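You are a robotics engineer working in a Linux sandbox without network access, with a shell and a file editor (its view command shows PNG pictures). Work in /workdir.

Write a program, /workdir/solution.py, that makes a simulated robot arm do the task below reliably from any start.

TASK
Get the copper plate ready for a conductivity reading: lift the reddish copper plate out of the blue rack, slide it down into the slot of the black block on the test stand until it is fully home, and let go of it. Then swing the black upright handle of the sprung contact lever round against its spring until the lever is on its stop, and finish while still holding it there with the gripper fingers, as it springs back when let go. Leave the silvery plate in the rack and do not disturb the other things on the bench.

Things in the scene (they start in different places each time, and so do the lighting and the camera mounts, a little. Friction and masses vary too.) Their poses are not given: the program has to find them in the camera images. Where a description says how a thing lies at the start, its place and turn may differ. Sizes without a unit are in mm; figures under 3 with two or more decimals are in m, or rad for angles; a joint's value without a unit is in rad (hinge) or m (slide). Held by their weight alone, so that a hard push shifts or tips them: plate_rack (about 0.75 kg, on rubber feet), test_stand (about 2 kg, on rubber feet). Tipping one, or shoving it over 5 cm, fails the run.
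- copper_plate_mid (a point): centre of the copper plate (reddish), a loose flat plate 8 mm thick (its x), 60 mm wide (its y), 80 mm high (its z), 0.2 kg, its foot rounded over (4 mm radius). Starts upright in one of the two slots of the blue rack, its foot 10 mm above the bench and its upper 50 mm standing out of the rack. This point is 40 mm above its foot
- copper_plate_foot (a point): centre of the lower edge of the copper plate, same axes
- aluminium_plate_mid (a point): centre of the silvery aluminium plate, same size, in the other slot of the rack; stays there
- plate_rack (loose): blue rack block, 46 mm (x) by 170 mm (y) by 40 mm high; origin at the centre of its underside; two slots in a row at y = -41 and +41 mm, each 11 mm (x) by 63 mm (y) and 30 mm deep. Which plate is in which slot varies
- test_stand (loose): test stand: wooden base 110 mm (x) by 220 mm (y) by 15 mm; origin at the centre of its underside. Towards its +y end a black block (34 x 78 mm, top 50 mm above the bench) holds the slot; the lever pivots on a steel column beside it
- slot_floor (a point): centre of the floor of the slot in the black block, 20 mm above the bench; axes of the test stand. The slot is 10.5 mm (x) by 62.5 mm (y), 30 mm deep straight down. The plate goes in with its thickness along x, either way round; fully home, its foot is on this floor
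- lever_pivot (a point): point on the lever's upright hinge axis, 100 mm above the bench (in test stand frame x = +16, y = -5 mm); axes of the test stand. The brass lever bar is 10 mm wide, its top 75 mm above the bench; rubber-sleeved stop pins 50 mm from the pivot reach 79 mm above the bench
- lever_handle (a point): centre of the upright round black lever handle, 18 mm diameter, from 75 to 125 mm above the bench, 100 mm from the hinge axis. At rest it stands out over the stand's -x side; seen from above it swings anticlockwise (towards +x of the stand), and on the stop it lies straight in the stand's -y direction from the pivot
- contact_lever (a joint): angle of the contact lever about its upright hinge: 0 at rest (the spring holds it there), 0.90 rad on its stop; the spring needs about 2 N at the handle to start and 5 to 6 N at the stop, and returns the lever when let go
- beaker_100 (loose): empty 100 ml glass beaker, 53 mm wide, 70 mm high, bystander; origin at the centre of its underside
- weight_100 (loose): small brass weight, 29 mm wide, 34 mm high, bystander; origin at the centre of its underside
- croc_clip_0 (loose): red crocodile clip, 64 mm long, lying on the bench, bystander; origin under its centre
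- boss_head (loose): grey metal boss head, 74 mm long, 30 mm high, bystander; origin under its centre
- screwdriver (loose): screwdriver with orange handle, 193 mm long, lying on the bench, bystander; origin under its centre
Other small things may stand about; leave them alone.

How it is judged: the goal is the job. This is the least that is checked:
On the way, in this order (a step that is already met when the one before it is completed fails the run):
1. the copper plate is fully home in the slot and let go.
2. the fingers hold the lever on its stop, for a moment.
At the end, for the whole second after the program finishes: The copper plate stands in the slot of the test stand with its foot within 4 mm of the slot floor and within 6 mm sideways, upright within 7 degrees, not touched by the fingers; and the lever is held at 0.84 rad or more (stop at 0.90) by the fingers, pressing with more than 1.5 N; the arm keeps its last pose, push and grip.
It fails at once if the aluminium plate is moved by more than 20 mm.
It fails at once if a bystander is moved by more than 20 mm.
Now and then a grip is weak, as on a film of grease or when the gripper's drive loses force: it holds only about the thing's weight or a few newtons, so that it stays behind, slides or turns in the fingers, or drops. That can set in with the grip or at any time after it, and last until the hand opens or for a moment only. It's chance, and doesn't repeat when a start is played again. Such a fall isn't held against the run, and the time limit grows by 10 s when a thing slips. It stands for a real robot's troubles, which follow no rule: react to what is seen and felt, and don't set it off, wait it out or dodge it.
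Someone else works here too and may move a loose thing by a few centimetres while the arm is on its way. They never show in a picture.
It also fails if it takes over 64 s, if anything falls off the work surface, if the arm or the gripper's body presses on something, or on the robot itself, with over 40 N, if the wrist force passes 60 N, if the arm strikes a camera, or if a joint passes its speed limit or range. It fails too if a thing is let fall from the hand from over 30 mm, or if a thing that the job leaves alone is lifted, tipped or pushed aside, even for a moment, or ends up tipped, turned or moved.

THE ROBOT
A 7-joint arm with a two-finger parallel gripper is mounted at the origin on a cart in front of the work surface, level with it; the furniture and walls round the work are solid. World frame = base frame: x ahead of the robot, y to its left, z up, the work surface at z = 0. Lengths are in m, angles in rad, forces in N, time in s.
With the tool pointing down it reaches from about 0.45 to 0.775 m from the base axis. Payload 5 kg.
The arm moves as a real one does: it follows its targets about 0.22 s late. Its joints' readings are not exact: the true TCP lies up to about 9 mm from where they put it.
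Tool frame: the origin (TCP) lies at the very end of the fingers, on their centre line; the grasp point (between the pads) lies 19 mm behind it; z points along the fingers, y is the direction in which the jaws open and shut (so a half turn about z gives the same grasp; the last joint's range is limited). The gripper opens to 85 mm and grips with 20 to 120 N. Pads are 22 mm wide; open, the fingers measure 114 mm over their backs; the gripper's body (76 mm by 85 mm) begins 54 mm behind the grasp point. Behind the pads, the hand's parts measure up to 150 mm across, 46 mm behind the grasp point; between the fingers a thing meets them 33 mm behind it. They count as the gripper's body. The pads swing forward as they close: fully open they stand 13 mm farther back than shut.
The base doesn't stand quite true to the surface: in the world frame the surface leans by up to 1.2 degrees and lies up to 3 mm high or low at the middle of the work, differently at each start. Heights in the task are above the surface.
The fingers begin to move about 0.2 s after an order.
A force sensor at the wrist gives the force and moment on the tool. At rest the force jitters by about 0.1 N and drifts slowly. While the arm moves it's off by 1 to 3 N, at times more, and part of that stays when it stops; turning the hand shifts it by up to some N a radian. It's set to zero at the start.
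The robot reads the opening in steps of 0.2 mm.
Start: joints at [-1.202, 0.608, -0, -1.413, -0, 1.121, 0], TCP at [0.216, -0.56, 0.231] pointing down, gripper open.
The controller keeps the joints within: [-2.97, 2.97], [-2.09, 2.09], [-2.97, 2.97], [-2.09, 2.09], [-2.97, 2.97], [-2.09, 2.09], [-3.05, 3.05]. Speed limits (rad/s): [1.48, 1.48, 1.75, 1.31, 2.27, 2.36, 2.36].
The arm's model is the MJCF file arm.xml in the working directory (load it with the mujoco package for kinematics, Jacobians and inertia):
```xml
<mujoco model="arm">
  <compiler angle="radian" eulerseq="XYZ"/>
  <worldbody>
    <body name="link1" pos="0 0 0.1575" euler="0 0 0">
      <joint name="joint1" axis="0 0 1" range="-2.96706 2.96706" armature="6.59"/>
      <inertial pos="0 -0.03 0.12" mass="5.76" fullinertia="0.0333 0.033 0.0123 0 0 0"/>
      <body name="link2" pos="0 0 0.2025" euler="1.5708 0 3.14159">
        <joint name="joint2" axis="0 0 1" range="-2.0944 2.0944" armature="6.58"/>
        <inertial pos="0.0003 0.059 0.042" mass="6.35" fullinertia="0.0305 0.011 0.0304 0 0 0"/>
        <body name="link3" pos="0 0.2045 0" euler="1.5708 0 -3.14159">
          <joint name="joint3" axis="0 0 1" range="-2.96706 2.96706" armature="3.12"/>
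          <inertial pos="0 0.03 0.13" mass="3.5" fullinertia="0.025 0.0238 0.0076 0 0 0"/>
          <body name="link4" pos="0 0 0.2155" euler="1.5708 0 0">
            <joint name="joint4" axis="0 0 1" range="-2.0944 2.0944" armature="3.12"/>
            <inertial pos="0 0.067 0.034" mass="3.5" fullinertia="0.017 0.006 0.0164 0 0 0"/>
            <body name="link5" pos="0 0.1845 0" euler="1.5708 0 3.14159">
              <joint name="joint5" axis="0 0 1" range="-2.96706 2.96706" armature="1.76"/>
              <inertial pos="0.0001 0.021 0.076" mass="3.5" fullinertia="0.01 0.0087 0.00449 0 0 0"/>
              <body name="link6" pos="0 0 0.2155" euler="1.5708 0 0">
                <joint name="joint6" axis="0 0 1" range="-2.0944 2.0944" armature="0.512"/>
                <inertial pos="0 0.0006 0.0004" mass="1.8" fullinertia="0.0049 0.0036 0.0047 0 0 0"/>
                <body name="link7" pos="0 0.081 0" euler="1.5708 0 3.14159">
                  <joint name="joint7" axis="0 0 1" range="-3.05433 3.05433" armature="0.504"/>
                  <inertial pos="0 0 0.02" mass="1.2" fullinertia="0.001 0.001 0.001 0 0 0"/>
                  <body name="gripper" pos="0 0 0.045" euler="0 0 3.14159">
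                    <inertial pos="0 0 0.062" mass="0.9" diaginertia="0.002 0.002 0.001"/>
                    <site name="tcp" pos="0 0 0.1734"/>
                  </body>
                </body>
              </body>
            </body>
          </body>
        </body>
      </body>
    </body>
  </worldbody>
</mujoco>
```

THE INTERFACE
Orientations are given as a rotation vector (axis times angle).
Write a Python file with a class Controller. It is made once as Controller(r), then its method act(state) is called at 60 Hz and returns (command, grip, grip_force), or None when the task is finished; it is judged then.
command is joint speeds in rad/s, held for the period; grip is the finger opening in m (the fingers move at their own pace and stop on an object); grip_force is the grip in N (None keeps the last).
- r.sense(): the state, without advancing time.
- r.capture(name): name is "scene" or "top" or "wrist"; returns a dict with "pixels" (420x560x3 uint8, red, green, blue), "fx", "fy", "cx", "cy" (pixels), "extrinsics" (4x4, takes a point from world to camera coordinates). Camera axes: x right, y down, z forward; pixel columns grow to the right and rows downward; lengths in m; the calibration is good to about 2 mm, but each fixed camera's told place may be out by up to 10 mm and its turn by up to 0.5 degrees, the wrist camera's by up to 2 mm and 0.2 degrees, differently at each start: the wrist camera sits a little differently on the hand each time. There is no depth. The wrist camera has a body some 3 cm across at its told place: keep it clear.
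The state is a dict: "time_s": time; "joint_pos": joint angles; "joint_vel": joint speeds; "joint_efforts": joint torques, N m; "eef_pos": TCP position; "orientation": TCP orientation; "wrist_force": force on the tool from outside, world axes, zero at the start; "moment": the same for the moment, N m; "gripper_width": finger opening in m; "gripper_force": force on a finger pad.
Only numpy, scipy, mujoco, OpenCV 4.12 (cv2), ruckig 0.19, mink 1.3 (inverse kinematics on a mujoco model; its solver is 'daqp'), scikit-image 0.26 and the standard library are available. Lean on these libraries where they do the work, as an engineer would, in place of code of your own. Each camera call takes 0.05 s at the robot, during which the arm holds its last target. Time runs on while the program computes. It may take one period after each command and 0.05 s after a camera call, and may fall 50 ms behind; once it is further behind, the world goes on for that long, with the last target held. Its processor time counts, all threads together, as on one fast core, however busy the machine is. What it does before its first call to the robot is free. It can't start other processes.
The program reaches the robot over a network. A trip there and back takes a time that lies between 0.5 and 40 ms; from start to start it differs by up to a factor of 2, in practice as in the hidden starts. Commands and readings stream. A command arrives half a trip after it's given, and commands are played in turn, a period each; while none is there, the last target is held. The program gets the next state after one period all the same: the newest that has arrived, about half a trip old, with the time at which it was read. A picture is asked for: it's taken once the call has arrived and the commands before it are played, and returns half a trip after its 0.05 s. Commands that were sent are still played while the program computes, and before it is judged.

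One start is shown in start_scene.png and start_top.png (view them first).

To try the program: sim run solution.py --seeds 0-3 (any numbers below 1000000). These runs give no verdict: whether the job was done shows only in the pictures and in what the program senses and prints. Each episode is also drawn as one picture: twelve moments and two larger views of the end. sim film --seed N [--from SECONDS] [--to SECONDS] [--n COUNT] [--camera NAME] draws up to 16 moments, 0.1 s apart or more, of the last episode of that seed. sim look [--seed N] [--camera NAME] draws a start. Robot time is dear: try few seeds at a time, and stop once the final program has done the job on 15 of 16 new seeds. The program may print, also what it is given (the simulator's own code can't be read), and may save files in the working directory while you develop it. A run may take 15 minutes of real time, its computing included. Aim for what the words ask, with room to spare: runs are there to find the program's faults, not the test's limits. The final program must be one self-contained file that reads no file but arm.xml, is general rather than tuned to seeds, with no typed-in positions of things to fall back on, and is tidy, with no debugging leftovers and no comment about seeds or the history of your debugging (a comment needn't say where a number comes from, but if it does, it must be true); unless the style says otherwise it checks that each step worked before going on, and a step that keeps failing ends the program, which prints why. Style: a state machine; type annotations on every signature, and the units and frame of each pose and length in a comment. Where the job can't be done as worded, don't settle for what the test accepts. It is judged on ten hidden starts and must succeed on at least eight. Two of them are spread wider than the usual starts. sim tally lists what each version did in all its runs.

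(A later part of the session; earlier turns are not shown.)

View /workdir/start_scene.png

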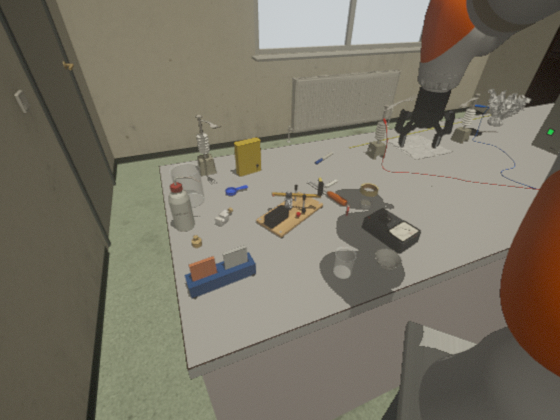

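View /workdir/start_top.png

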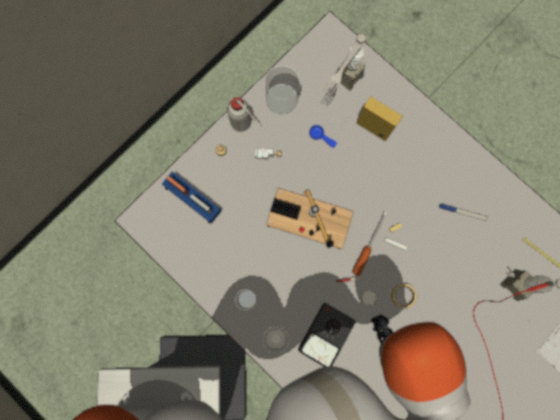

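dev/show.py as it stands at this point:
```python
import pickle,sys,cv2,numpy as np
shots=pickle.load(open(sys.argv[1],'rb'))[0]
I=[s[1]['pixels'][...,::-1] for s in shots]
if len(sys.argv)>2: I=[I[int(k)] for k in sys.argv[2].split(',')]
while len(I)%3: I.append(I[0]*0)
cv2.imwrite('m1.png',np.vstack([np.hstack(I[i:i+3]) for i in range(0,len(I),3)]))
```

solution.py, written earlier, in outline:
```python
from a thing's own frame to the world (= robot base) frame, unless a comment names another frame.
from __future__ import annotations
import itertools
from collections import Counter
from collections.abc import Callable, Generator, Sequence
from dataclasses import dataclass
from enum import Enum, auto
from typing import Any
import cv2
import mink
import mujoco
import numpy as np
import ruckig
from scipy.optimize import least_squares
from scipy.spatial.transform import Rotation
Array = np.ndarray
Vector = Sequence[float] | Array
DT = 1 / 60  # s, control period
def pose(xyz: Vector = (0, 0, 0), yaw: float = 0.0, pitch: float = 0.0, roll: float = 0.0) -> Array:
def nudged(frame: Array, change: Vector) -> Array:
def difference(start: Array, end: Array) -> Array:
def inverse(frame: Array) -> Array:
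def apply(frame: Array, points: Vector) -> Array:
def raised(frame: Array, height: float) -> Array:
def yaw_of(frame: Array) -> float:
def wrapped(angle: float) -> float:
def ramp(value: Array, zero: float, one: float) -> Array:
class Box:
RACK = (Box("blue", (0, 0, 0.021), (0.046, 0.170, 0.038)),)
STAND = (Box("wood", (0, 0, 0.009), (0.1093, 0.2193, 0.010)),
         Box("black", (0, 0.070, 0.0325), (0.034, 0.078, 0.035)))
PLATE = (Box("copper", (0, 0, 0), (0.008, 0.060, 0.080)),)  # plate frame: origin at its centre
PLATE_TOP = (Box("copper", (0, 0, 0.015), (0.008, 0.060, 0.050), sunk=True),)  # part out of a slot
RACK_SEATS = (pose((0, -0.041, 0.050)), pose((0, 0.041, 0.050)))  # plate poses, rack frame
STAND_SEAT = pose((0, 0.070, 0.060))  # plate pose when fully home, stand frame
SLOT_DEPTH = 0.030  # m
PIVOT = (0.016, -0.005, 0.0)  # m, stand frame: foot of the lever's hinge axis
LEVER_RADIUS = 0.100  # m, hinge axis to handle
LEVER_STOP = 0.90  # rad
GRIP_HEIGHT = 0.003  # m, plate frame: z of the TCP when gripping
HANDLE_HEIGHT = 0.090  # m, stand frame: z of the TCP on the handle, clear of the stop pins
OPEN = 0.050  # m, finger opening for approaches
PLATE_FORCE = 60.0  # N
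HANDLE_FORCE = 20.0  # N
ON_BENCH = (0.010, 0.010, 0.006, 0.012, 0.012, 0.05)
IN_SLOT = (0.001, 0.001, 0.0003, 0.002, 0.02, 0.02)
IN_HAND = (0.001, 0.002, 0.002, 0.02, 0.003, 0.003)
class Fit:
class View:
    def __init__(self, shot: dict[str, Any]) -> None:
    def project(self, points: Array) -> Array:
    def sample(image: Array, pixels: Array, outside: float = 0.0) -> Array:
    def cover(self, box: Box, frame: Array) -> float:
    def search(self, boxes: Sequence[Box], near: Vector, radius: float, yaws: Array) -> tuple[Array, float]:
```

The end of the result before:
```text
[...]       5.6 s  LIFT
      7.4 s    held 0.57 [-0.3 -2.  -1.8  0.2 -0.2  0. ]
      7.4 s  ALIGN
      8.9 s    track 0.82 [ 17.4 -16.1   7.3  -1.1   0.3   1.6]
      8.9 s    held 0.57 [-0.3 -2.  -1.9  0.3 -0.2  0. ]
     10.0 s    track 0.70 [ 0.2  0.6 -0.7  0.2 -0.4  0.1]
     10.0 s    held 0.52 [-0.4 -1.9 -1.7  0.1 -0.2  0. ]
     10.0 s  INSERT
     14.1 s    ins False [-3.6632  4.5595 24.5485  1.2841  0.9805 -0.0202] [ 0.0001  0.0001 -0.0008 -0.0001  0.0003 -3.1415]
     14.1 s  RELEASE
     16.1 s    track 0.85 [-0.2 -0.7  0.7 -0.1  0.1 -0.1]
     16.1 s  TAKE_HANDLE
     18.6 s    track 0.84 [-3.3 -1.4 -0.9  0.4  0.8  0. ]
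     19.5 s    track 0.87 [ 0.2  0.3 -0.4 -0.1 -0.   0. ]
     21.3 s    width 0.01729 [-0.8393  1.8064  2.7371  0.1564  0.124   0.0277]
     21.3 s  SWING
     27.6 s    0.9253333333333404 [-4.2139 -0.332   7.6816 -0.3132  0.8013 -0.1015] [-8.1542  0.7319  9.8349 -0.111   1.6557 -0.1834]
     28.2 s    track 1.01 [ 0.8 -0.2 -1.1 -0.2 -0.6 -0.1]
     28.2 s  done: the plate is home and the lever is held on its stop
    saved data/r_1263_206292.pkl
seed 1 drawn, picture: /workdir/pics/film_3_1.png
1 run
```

View /workdir/pics/film_3_1.png

```bash
cd /workdir; python dev/show.py data/r_1263_206292.pkl 1,2,3,4,5,6,7,8,9,10,12,13; cat > dev/a4.py <<'E'
import pickle,sys,numpy as np
np.set_printoptions(precision=2,suppress=True,linewidth=170)
sys.path.insert(0,'.'); from solution import *
shots,log,txt=pickle.load(open(sys.argv[1],'rb')); a=Arm()
t0,t1,k=map(float,sys.argv[2:5])
for st,q,s,o in [l for l in log if t0<=l[0]['time_s']<=t1][::int(k)]:
    a.joints.update(q); T=a.target; Rm=T[:3,:3]
    print(f"{st['time_s']:.2f} {s[:5]}",st['eef_pos']*1e3,(T[:3,3]-st['eef_pos'])@Rm*1e3,'F',st['wrist_force']@Rm,'M',st['moment']@Rm,round(st['gripper_width']*1e3,1),round(st['gripper_force'],1))
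E
python dev/a4.py data/r_1263_206292.pkl 4.8 7.4 6;python dev/a4.py data/r_1263_206292.pkl 10.5 13.7 10; python dev/a4.py data/r_1263_206292.pkl 13.7 14.9 2;  python dev/a4.py data/r_1263_206292.pkl 20.4 28.3 8
```

View /workdir/m1.png

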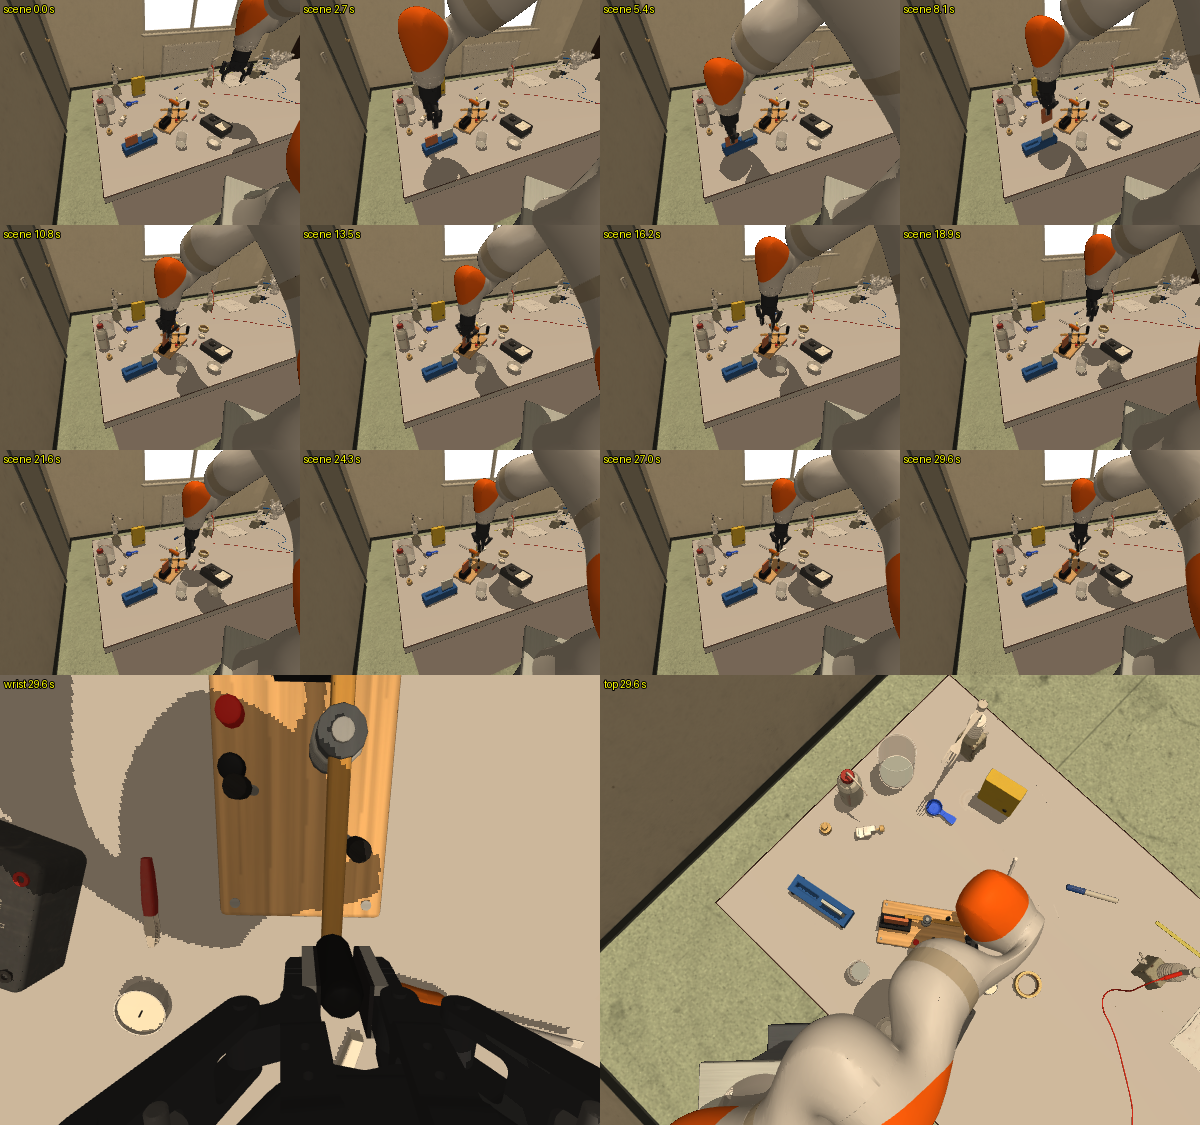

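```text
4.80 GRASP [ 573.54 -112.25   60.31] [-0.03 -0.03  2.41] F [ 0.12  0.32 -0.06] M [-0.01 -0.01  0.01] 50.0 0.0
4.90 GRASP [ 573.58 -112.25   58.9 ] [-0. -0.  1.] F [ 0.24  0.36 -0.05] M [-0.01 -0.02  0.  ] 50.0 0.0
5.00 GRASP [ 573.58 -112.27   58.29] [-0.01 -0.    0.39] F [ 0.54  0.29 -0.2 ] M [ 0.   -0.01  0.01] 50.0 0.0
5.10 GRASP [ 573.59 -112.27   58.06] [-0.    0.01  0.16] F [0.09 0.42 0.08] M [-0.01 -0.01  0.  ] 50.0 0.0
5.20 GRASP [ 573.59 -112.28   57.96] [-0.01  0.01  0.06] F [0.16 0.33 0.02] M [-0.01 -0.02  0.  ] 46.6 0.0
5.30 GRASP [ 573.61 -112.28   57.94] [-0.    0.02  0.04] F [ 0.22  0.23 -0.02] M [-0.01 -0.02  0.01] 31.7 0.0
5.40 GRASP [ 573.61 -112.28   57.92] [-0.    0.02  0.02] F [ 0.27  0.27 -0.07] M [-0.01 -0.01 -0.  ] 16.7 0.0
5.50 GRASP [ 573.51 -112.22   57.93] [-0.02 -0.09  0.03] F [ 0.31  1.86 -3.01] M [-0.42  0.02  0.  ] 7.2 60.5
5.65 LIFT [ 573.52 -112.2    57.94] [ 0.01 -0.1  -0.1 ] F [ 0.44  1.98 -2.73] M [-0.42  0.05  0.01] 7.2 60.5
5.75 LIFT [ 573.49 -112.22   57.97] [-0.03 -0.11 -3.72] F [ 0.02  1.85 -1.19] M [-0.38  0.01 -0.01] 7.2 60.4
5.85 LIFT [ 573.43 -112.19   58.87] [ -0.04  -0.17 -11.88] F [0.22 0.77 3.09] M [-0.09 -0.01 -0.  ] 7.2 59.8
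5.95 LIFT [ 573.39 -112.19   62.97] [ -0.07  -0.16 -17.78] F [0.63 1.16 3.33] M [-0.03 -0.02  0.  ] 7.2 59.9
6.05 LIFT [ 573.44 -112.11   70.16] [ -0.01  -0.1  -20.6 ] F [ 0.58 -0.41  1.71] M [-0.02  0.   -0.  ] 7.2 59.9
6.15 LIFT [ 573.46 -112.08   78.98] [ -0.    -0.02 -20.61] F [-0.34  0.22  2.4 ] M [-0. -0.  0.] 7.2 59.9
6.25 LIFT [ 573.48 -112.     88.22] [  0.04   0.04 -14.59] F [-0.48  0.83  0.83] M [-0.01 -0.    0.01] 7.2 59.9
6.35 LIFT [ 573.49 -111.99   95.66] [ 0.03  0.11 -7.39] F [0.55 0.7  1.69] M [-0.   -0.01  0.  ] 7.2 59.9
6.45 LIFT [ 573.42 -111.96   99.79] [ 0.01  0.04 -6.9 ] F [0.08 0.06 2.13] M [-0.01 -0.01  0.01] 7.2 59.9
6.55 LIFT [ 573.3  -111.9   102.61] [  0.02  -0.16 -14.58] F [-0.23  0.84  2.31] M [-0.01 -0.01  0.  ] 7.2 59.9
6.65 LIFT [ 573.22 -111.87  107.82] [  0.04  -0.35 -25.77] F [0.85 0.06 3.31] M [-0.02 -0.01  0.  ] 7.2 59.9
6.75 LIFT [ 573.26 -111.88  117.72] [  0.08  -0.37 -32.42] F [ 0.02 -0.08  2.62] M [-0.01 -0.02 -0.  ] 7.2 59.9
6.85 LIFT [ 573.42 -111.9   131.41] [  0.14  -0.21 -29.51] F [-0.2   0.84  3.03] M [-0.01 -0.02  0.  ] 7.2 59.9
6.95 LIFT [ 573.55 -111.96  145.16] [  0.14   0.03 -19.66] F [0.9  1.87 0.95] M [-0.01 -0.01  0.01] 7.2 59.9
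7.05 LIFT [ 573.57 -111.96  155.31] [ 0.11  0.13 -9.69] F [-0.21 -0.09  1.4 ] M [-0.01 -0.02 -0.01] 7.2 59.9
7.15 LIFT [ 573.49 -111.93  160.82] [ 0.07  0.1  -4.18] F [-0.38  1.15  1.24] M [-0.01 -0.02  0.01] 7.2 59.9
7.25 LIFT [ 573.39 -111.9   163.24] [ 0.02  0.03 -1.76] F [0.42 0.37 1.9 ] M [-0.01 -0.02 -0.  ] 7.2 59.9
7.35 LIFT [ 573.33 -111.9   164.25] [-0.01 -0.01 -0.75] F [0.69 0.58 1.86] M [-0.01 -0.01  0.  ] 7.2 59.9
10.50 INSER [ 489.47 -333.28  106.93] [0.56 0.22 1.71] F [ 0.08 -0.05  2.31] M [-0.   -0.02  0.  ] 7.2 59.7
10.67 INSER [ 489.19 -333.66  105.58] [ 0.15 -0.    0.36] F [0.01 0.33 2.06] M [ 0.01 -0.01 -0.  ] 7.2 59.7
10.88 INSER [ 489.09 -333.79  105.2 ] [ 0.01 -0.07  0.88] F [0.09 0.02 1.98] M [-0.   -0.02  0.01] 7.2 59.7
11.05 INSER [ 489.11 -333.8   104.47] [ 0.02 -0.05  2.16] F [-0.01  0.41  1.68] M [-0.   -0.02  0.01] 7.2 59.7
11.22 INSER [ 489.09 -333.82  102.84] [ 0.02 -0.06  2.53] F [-0.19  0.18  1.74] M [-0.   -0.02  0.  ] 7.2 59.7
11.38 INSER [ 489.09 -333.84  100.92] [ 0.03 -0.06  2.6 ] F [0.06 0.08 1.74] M [-0.01 -0.03 -0.  ] 7.2 59.7
11.55 INSER [ 489.11 -333.88   98.94] [ 0.03 -0.04  2.63] F [0.23 0.16 1.65] M [-0.01 -0.02  0.  ] 7.2 59.7
11.72 INSER [ 489.09 -333.9    96.94] [ 0.03 -0.05  2.63] F [0.59 0.05 1.96] M [ 0.   -0.02 -0.  ] 7.2 59.7
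11.88 INSER [ 489.09 -333.92   94.94] [ 0.04 -0.05  2.63] F [-0.39  0.53  1.62] M [-0.   -0.11  0.01] 7.2 59.8
12.05 INSER [ 489.1  -333.94   92.96] [ 0.06 -0.04  2.64] F [-0.4  -0.09  1.93] M [-0.   -0.13  0.01] 7.2 59.7
12.22 INSER [ 489.09 -333.95   90.94] [ 0.07 -0.05  2.63] F [-0.75 -0.06  1.45] M [-0.   -0.16  0.01] 7.2 59.8
12.38 INSER [ 489.09 -333.97   88.94] [ 0.09 -0.05  2.63] F [-0.6   0.11  2.03] M [-0.01 -0.19  0.  ] 7.2 59.8
12.55 INSER [ 489.08 -334.     86.94] [ 0.08 -0.05  2.62] F [-0.96  0.02  1.29] M [ 0.01 -0.23 -0.01] 7.2 59.8
12.72 INSER [ 489.09 -334.     84.94] [ 0.12 -0.05  2.62] F [-0.58  0.48  1.21] M [-0.   -0.25 -0.  ] 7.2 59.8
12.88 INSER [ 489.09 -334.02   82.94] [ 0.12 -0.04  2.63] F [-1.01 -0.02  1.71] M [-0.  -0.3 -0. ] 7.2 59.8
13.05 INSER [ 489.08 -334.02   80.92] [ 0.15 -0.06  2.61] F [-1.2   0.46  1.45] M [ 0.01 -0.31  0.01] 7.2 59.8
13.22 INSER [ 489.08 -334.07   78.94] [ 0.13 -0.05  2.63] F [-1.1  -0.29  1.3 ] M [-0.   -0.35  0.01] 7.2 59.8
13.38 INSER [ 489.09 -334.09   76.94] [ 0.15 -0.04  2.63] F [-1.74  0.31  1.92] M [ 0.   -0.37  0.01] 7.2 59.8
13.55 INSER [ 489.05 -334.1    74.92] [ 0.17 -0.08  2.6 ] F [-1.69  0.21  1.46] M [ 0.  -0.4 -0. ] 7.2 59.8
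13.70 INSER [ 489.08 -334.11   73.14] [ 0.18 -0.05  2.62] F [-1.47  0.26  2.16] M [ 0.   -0.43  0.01] 7.2 59.8
13.73 INSER [ 489.07 -334.13   72.74] [ 0.17 -0.06  2.62] F [-1.75  0.21  1.81] M [ 0.   -0.44  0.01] 7.2 59.8
13.77 INSER [ 489.07 -334.14   72.33] [ 0.17 -0.06  2.61] F [-1.74 -0.09  1.78] M [ 0.   -0.45  0.01] 7.2 59.8
13.80 INSER [ 489.07 -334.12   71.94] [ 0.19 -0.06  2.62] F [-1.43 -0.03  1.89] M [-0.01 -0.44  0.  ] 7.2 59.8
13.83 INSER [ 489.07 -334.14   71.54] [ 0.18 -0.06  2.62] F [-1.67 -0.27  2.05] M [ 0.01 -0.46  0.01] 7.2 59.8
13.87 INSER [ 489.07 -334.14   71.13] [ 0.19 -0.05  2.62] F [-1.97 -0.09  1.87] M [ 0.   -0.46  0.01] 7.2 59.8
13.90 INSER [ 489.07 -334.13   70.74] [ 0.2  -0.05  2.62] F [-1.78  0.03  1.75] M [-0.01 -0.47  0.01] 7.2 59.8
13.93 INSER [ 489.06 -334.14   70.31] [ 0.19 -0.07  2.6 ] F [-1.94  0.37  1.71] M [-0.   -0.48  0.01] 7.2 59.8
13.97 INSER [ 489.07 -334.15   69.94] [ 0.19 -0.05  2.63] F [-1.97  0.39  1.84] M [ 0.   -0.49  0.01] 7.2 59.8
14.00 INSER [ 489.09 -334.21   69.59] [-0.03  0.02 -0.15] F [ -1.67   1.68 -11.83] M [-0.41 -0.64  0.01] 7.2 61.9
14.03 INSER [ 489.18 -334.25   69.44] [-0.06  0.12 -0.3 ] F [ -3.45   3.74 -22.53] M [-1.03 -1.06  0.01] 7.2 63.4
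14.12 RELEA [ 489.19 -334.23   69.51] [-0.03  0.13 -0.23] F [ -2.72   3.56 -16.75] M [-0.92 -0.91  0.02] 7.2 62.8
14.15 RELEA [ 489.19 -334.2    69.56] [-0.01  0.12 -0.19] F [ -2.5    2.64 -13.29] M [-0.73 -0.81  0.02] 7.2 62.1
14.18 RELEA [ 489.18 -334.19   69.6 ] [ 0.    0.11 -0.15] F [ -2.01   1.85 -10.6 ] M [-0.55 -0.71  0.01] 7.2 61.7
14.22 RELEA [ 489.18 -334.17   69.64] [ 0.02  0.1  -0.1 ] F [-1.71  1.72 -7.93] M [-0.44 -0.62  0.  ] 7.2 61.3
14.25 RELEA [ 489.17 -334.15   69.68] [ 0.04  0.09 -0.07] F [-1.57  1.32 -6.5 ] M [-0.31 -0.55  0.  ] 7.2 61.1
14.28 RELEA [ 489.17 -334.14   69.7 ] [ 0.05  0.08 -0.04] F [-1.52  1.05 -5.14] M [-0.23 -0.5   0.  ] 7.2 60.9
14.32 RELEA [ 489.13 -334.12   69.7 ] [ 0.06  0.04 -0.04] F [-0.15  0.52  0.76] M [ 0.   -0.02  0.  ] 8.7 0.0
14.35 RELEA [ 489.1  -334.17   69.67] [ 0.01  0.02 -0.08] F [ 0.13  0.14 -0.17] M [-0.   -0.02 -0.  ] 13.3 0.0
14.38 RELEA [ 489.1  -334.18   69.68] [-0.01  0.02 -0.07] F [ 0.14  0.29 -0.22] M [ 0.   -0.02 -0.  ] 18.1 0.0
14.42 RELEA [ 489.09 -334.19   69.69] [-0.02  0.02 -0.05] F [ 0.06  0.35 -0.05] M [-0.   -0.02  0.01] 23.2 0.0
14.45 RELEA [ 489.08 -334.17   69.7 ] [-0.    0.01 -0.05] F [ 0.04  0.47 -0.2 ] M [ 0.   -0.02  0.  ] 28.1 0.0
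14.48 RELEA [ 489.09 -334.18   69.71] [-0.01  0.01 -0.03] F [-0.09  0.37 -0.06] M [ 0.01 -0.02  0.  ] 33.1 0.0
14.52 RELEA [ 489.09 -334.19   69.74] [-0.02  0.02 -0.01] F [-0.01  0.3  -0.12] M [-0.   -0.02  0.01] 38.0 0.0
14.55 RELEA [ 489.08 -334.17   69.73] [ 0.    0.01 -0.02] F [ 0.01  0.26 -0.08] M [-0.   -0.01  0.01] 42.9 0.0
14.58 RELEA [ 489.09 -334.19   69.74] [-0.02  0.01 -0.  ] F [ 0.01  0.41 -0.15] M [-0.01 -0.02  0.01] 48.1 0.0
14.62 RELEA [ 489.08 -334.19   69.74] [-0.02  0.01 -0.  ] F [-0.02  0.27 -0.06] M [ 0.01 -0.02  0.01] 49.8 0.0
14.65 RELEA [ 489.07 -334.19   69.75] [-0.02 -0.    0.  ] F [ 0.17  0.18 -0.13] M [ 0.01 -0.01  0.01] 50.0 0.0
14.68 RELEA [ 489.07 -334.17   69.73] [-0.01 -0.01 -0.02] F [ 0.    0.24 -0.1 ] M [ 0.01 -0.02  0.  ] 50.0 0.0
14.72 RELEA [ 489.09 -334.19   69.76] [-0.02  0.02  0.01] F [ 0.09  0.25 -0.1 ] M [-0.   -0.02  0.  ] 50.0 0.0
14.75 RELEA [ 489.08 -334.18   69.75] [-0.01  0.    0.  ] F [ 0.11  0.12 -0.05] M [ 0.   -0.02  0.  ] 50.0 0.0
14.78 RELEA [ 489.08 -334.17   69.75] [0.   0.01 0.01] F [ 0.08  0.19 -0.19] M [ 0.01 -0.02  0.01] 50.0 0.0
14.82 RELEA [ 489.09 -334.18   69.76] [-0.    0.02 -0.03] F [0.14 0.23 0.  ] M [ 0.   -0.02  0.01] 50.0 0.0
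14.85 RELEA [ 489.09 -334.17   69.75] [ 0.    0.01 -0.34] F [ 0.01  0.3  -0.16] M [ 0.01 -0.02  0.  ] 50.0 0.0
14.88 RELEA [ 489.08 -334.19   69.75] [-0.01  0.   -1.16] F [-0.02  0.14 -0.05] M [ 0.01 -0.02  0.  ] 50.0 0.0
20.41 TAKE_ [ 401.59 -457.87  104.34] [0.01 0.01 6.43] F [ 0.27 -0.96  0.89] M [ 0.    0.03 -0.01] 50.0 0.0
20.54 TAKE_ [ 401.52 -457.88   99.99] [-0.    0.03  2.08] F [ 0.78 -0.71 -0.2 ] M [-0.    0.03 -0.01] 50.0 0.0
20.68 TAKE_ [ 401.51 -457.9    98.53] [-0.01  0.02  0.62] F [ 0.36 -0.48 -0.15] M [ 0.01  0.03 -0.01] 50.0 0.0
20.81 TAKE_ [ 401.49 -457.92   98.09] [0.01 0.01 0.17] F [ 0.24 -0.44 -0.21] M [ 0.    0.03 -0.01] 50.0 0.0
20.94 TAKE_ [ 401.5  -457.95   97.99] [ 0.01 -0.02  0.08] F [ 0.39 -0.49  0.07] M [-0.01  0.03 -0.01] 46.6 0.0
21.07 TAKE_ [ 401.5  -457.93   97.93] [-0.   -0.01  0.02] F [ 0.31 -0.54 -0.1 ] M [ 0.    0.03 -0.01] 26.8 0.0
21.21 TAKE_ [ 401.47 -457.92   97.99] [0.02 0.02 0.08] F [ 0.09 -2.08 -2.75] M [ 0.2  -0.03 -0.02] 17.3 21.8
21.40 SWING [ 401.48 -457.91   97.98] [0.01 0.04 0.06] F [ 0.19 -2.17 -2.64] M [ 0.21 -0.04 -0.02] 17.3 21.8
21.53 SWING [ 401.49 -457.92   97.98] [0.   0.94 0.07] F [-0.13 -2.55 -3.01] M [ 0.27 -0.04 -0.02] 17.3 21.8
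21.67 SWING [ 401.74 -458.26   97.97] [-0.11  3.18  0.06] F [ 0.7  -2.88 -3.13] M [ 0.33  0.08 -0.01] 17.3 21.8
21.80 SWING [ 402.58 -459.78   97.98] [-0.23  5.86  0.07] F [ 0.98 -3.15 -3.47] M [ 0.33  0.03 -0.02] 17.3 21.8
21.93 SWING [ 404.22 -462.61   97.98] [-0.37  7.9   0.07] F [ 0.65 -3.08 -3.04] M [ 0.36 -0.07 -0.01] 17.3 21.9
22.07 SWING [ 406.64 -466.45   97.97] [-0.42  8.69  0.08] F [ 0.42 -2.18 -3.92] M [ 0.39 -0.18 -0.01] 17.3 21.9
22.20 SWING [ 409.57 -470.61   97.97] [-0.43  8.93  0.09] F [-0.54 -3.14 -4.73] M [ 0.41 -0.27 -0.  ] 17.3 22.0
22.33 SWING [ 412.8  -474.77   97.96] [-0.41  9.    0.1 ] F [-1.04 -3.27 -5.49] M [ 0.44 -0.3   0.01] 17.3 22.0
22.47 SWING [ 416.3  -478.78   97.95] [-0.39  9.01  0.12] F [-1.28 -2.98 -5.78] M [ 0.47 -0.35  0.01] 17.3 22.0
22.60 SWING [ 420.   -482.62   97.94] [-0.37  9.02  0.14] F [-0.49 -3.6  -6.1 ] M [ 0.5  -0.39  0.02] 17.3 22.0
22.73 SWING [ 423.9  -486.27   97.91] [-0.33  9.02  0.15] F [-2.12 -2.94 -5.81] M [ 0.52 -0.43  0.03] 17.3 22.0
22.87 SWING [ 427.99 -489.69   97.89] [-0.3   9.03  0.17] F [-1.4  -3.22 -6.08] M [ 0.54 -0.46  0.04] 17.3 22.0
23.00 SWING [ 432.26 -492.9    97.87] [-0.27  9.03  0.19] F [-0.99 -3.57 -6.99] M [ 0.59 -0.49  0.05] 17.3 22.0
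23.13 SWING [ 436.7  -495.87   97.84] [-0.24  9.03  0.21] F [-1.96 -4.47 -5.29] M [ 0.61 -0.52  0.06] 17.3 22.0
23.27 SWING [ 441.29 -498.6    97.81] [-0.22  9.03  0.23] F [-1.48 -4.4  -6.49] M [ 0.64 -0.55  0.06] 17.3 22.0
23.40 SWING [ 446.02 -501.1    97.78] [-0.17  9.01  0.26] F [-2.43 -4.29 -7.29] M [ 0.67 -0.58  0.08] 17.3 22.0
23.53 SWING [ 450.84 -503.31   97.73] [-0.07  8.14  0.28] F [-2.31 -4.03 -6.81] M [ 0.7  -0.61  0.07] 17.3 22.0
23.67 SWING [ 455.33 -505.14   97.68] [0.14 5.98 0.29] F [-2.67 -4.79 -8.04] M [ 0.71 -0.63  0.09] 17.3 22.0
23.80 SWING [ 458.76 -506.33   97.64] [0.28 3.26 0.29] F [-2.44 -3.57 -7.77] M [ 0.7  -0.61  0.09] 17.3 22.0
23.93 SWING [ 460.7  -506.96   97.61] [0.34 1.24 0.29] F [-1.85 -3.82 -7.54] M [ 0.7  -0.57  0.1 ] 17.3 22.0
24.07 SWING [ 461.47 -507.22   97.63] [0.38 0.44 0.32] F [-1.49 -4.11 -7.44] M [ 0.69 -0.53  0.1 ] 17.3 22.0
24.20 SWING [ 461.69 -507.31   97.62] [0.4  0.2  0.32] F [-1.6  -4.12 -7.8 ] M [ 0.69 -0.53  0.1 ] 17.3 22.0
24.33 SWING [ 461.77 -507.32   97.62] [0.39 0.12 0.32] F [-1.62 -4.07 -7.59] M [ 0.68 -0.51  0.09] 17.3 22.0
24.47 SWING [ 461.79 -507.32   97.62] [0.39 0.3  0.32] F [-1.55 -4.19 -7.64] M [ 0.68 -0.53  0.11] 17.3 22.0
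24.60 SWING [ 461.89 -507.35   97.62] [0.38 0.73 0.32] F [-1.53 -4.29 -7.42] M [ 0.69 -0.51  0.09] 17.3 22.0
24.73 SWING [ 462.22 -507.44   97.6 ] [0.37 0.92 0.31] F [-1.11 -3.86 -7.5 ] M [ 0.69 -0.52  0.1 ] 17.3 22.0
24.87 SWING [ 462.66 -507.58   97.59] [0.39 0.99 0.3 ] F [-1.54 -4.18 -7.63] M [ 0.7  -0.52  0.11] 17.3 22.0
25.00 SWING [ 463.18 -507.73   97.6 ] [0.39 0.99 0.32] F [-1.68 -3.72 -7.52] M [ 0.7  -0.53  0.11] 17.3 22.0
25.13 SWING [ 463.69 -507.86   97.59] [0.39 1.   0.32] F [-1.21 -3.88 -7.72] M [ 0.7  -0.53  0.11] 17.3 22.0
25.27 SWING [ 464.2  -508.01   97.6 ] [0.4  1.   0.33] F [-1.58 -3.89 -7.89] M [ 0.71 -0.54  0.1 ] 17.3 22.0
25.40 SWING [ 464.72 -508.14   97.58] [0.39 1.   0.32] F [-1.6  -4.14 -7.77] M [ 0.7  -0.54  0.11] 17.3 22.0
25.53 SWING [ 465.23 -508.29   97.58] [0.41 1.01 0.32] F [-1.72 -3.93 -7.39] M [ 0.72 -0.55  0.11] 17.3 22.0
25.67 SWING [ 465.74 -508.44   97.59] [0.43 1.01 0.35] F [-1.67 -3.91 -7.66] M [ 0.71 -0.55  0.11] 17.3 22.0
25.80 SWING [ 466.27 -508.54   97.56] [0.41 1.01 0.32] F [-1.63 -4.26 -7.58] M [ 0.72 -0.55  0.11] 17.3 22.0
25.93 SWING [ 466.79 -508.66   97.56] [0.41 1.01 0.33] F [-1.48 -4.14 -7.92] M [ 0.72 -0.56  0.11] 17.3 22.0
26.07 SWING [ 467.31 -508.78   97.53] [0.4  1.02 0.31] F [-1.68 -3.59 -7.89] M [ 0.72 -0.56  0.11] 17.3 22.0
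26.20 SWING [ 467.82 -508.91   97.55] [0.42 1.03 0.34] F [-1.44 -4.07 -7.6 ] M [ 0.73 -0.54  0.11] 17.3 22.0
26.33 SWING [ 468.37 -509.02   97.55] [0.41 1.   0.35] F [-1.44 -3.89 -7.79] M [ 0.72 -0.54  0.12] 17.3 22.0
26.47 SWING [ 468.88 -509.11   97.53] [0.39 1.01 0.33] F [-1.23 -4.26 -7.5 ] M [ 0.73 -0.52  0.12] 17.3 22.0
26.60 SWING [ 469.4  -509.22   97.55] [0.39 1.01 0.36] F [-1.22 -4.22 -7.65] M [ 0.73 -0.5   0.11] 17.3 22.0
26.73 SWING [ 469.95 -509.32   97.54] [0.38 1.   0.35] F [-1.46 -4.43 -8.23] M [ 0.73 -0.46  0.11] 17.3 22.0
26.87 SWING [ 470.46 -509.42   97.52] [0.38 1.01 0.34] F [-1.23 -4.22 -8.09] M [ 0.72 -0.45  0.13] 17.3 22.0
27.00 SWING [ 470.98 -509.52   97.52] [0.38 1.01 0.35] F [-1.17 -4.07 -8.24] M [ 0.73 -0.46  0.12] 17.3 22.0
27.13 SWING [ 471.5  -509.63   97.5 ] [0.39 1.02 0.34] F [-1.36 -4.01 -8.15] M [ 0.74 -0.46  0.12] 17.3 22.0
27.27 SWING [ 472.04 -509.72   97.5 ] [0.38 1.01 0.35] F [-1.25 -4.25 -8.11] M [ 0.75 -0.47  0.13] 17.3 22.0
27.40 SWING [ 472.57 -509.82   97.52] [0.39 1.   0.37] F [-0.99 -4.15 -8.1 ] M [ 0.74 -0.47  0.13] 17.3 22.0
27.53 SWING [ 472.96 -509.9    97.48] [0.4  1.14 0.34] F [-1.01 -6.41 -9.07] M [ 1.23 -0.43  0.14] 17.3 22.1
27.67 SWING [ 473.13 -509.96   97.49] [ 0.04 -0.12  0.04] F [-0.21 -8.04 -9.15] M [ 1.55 -0.23  0.17] 17.3 22.2
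27.80 SWING [ 472.87 -510.02   97.55] [0.14 0.13 0.09] F [ 0.5  -6.31 -6.14] M [ 1.13 -0.13  0.18] 17.3 21.9
27.93 SWING [ 472.78 -510.     97.56] [0.14 0.22 0.11] F [ 0.97 -5.23 -5.19] M [ 0.94 -0.08  0.18] 17.3 21.8
28.07 SWING [ 472.77 -509.99   97.57] [0.12 0.24 0.12] F [ 1.   -4.99 -4.9 ] M [ 0.88 -0.05  0.18] 17.3 21.8
28.20 SWING [ 472.75 -510.01   97.58] [0.15 0.25 0.12] F [ 1.12 -4.88 -4.8 ] M [ 0.86 -0.05  0.17] 17.3 21.8
```

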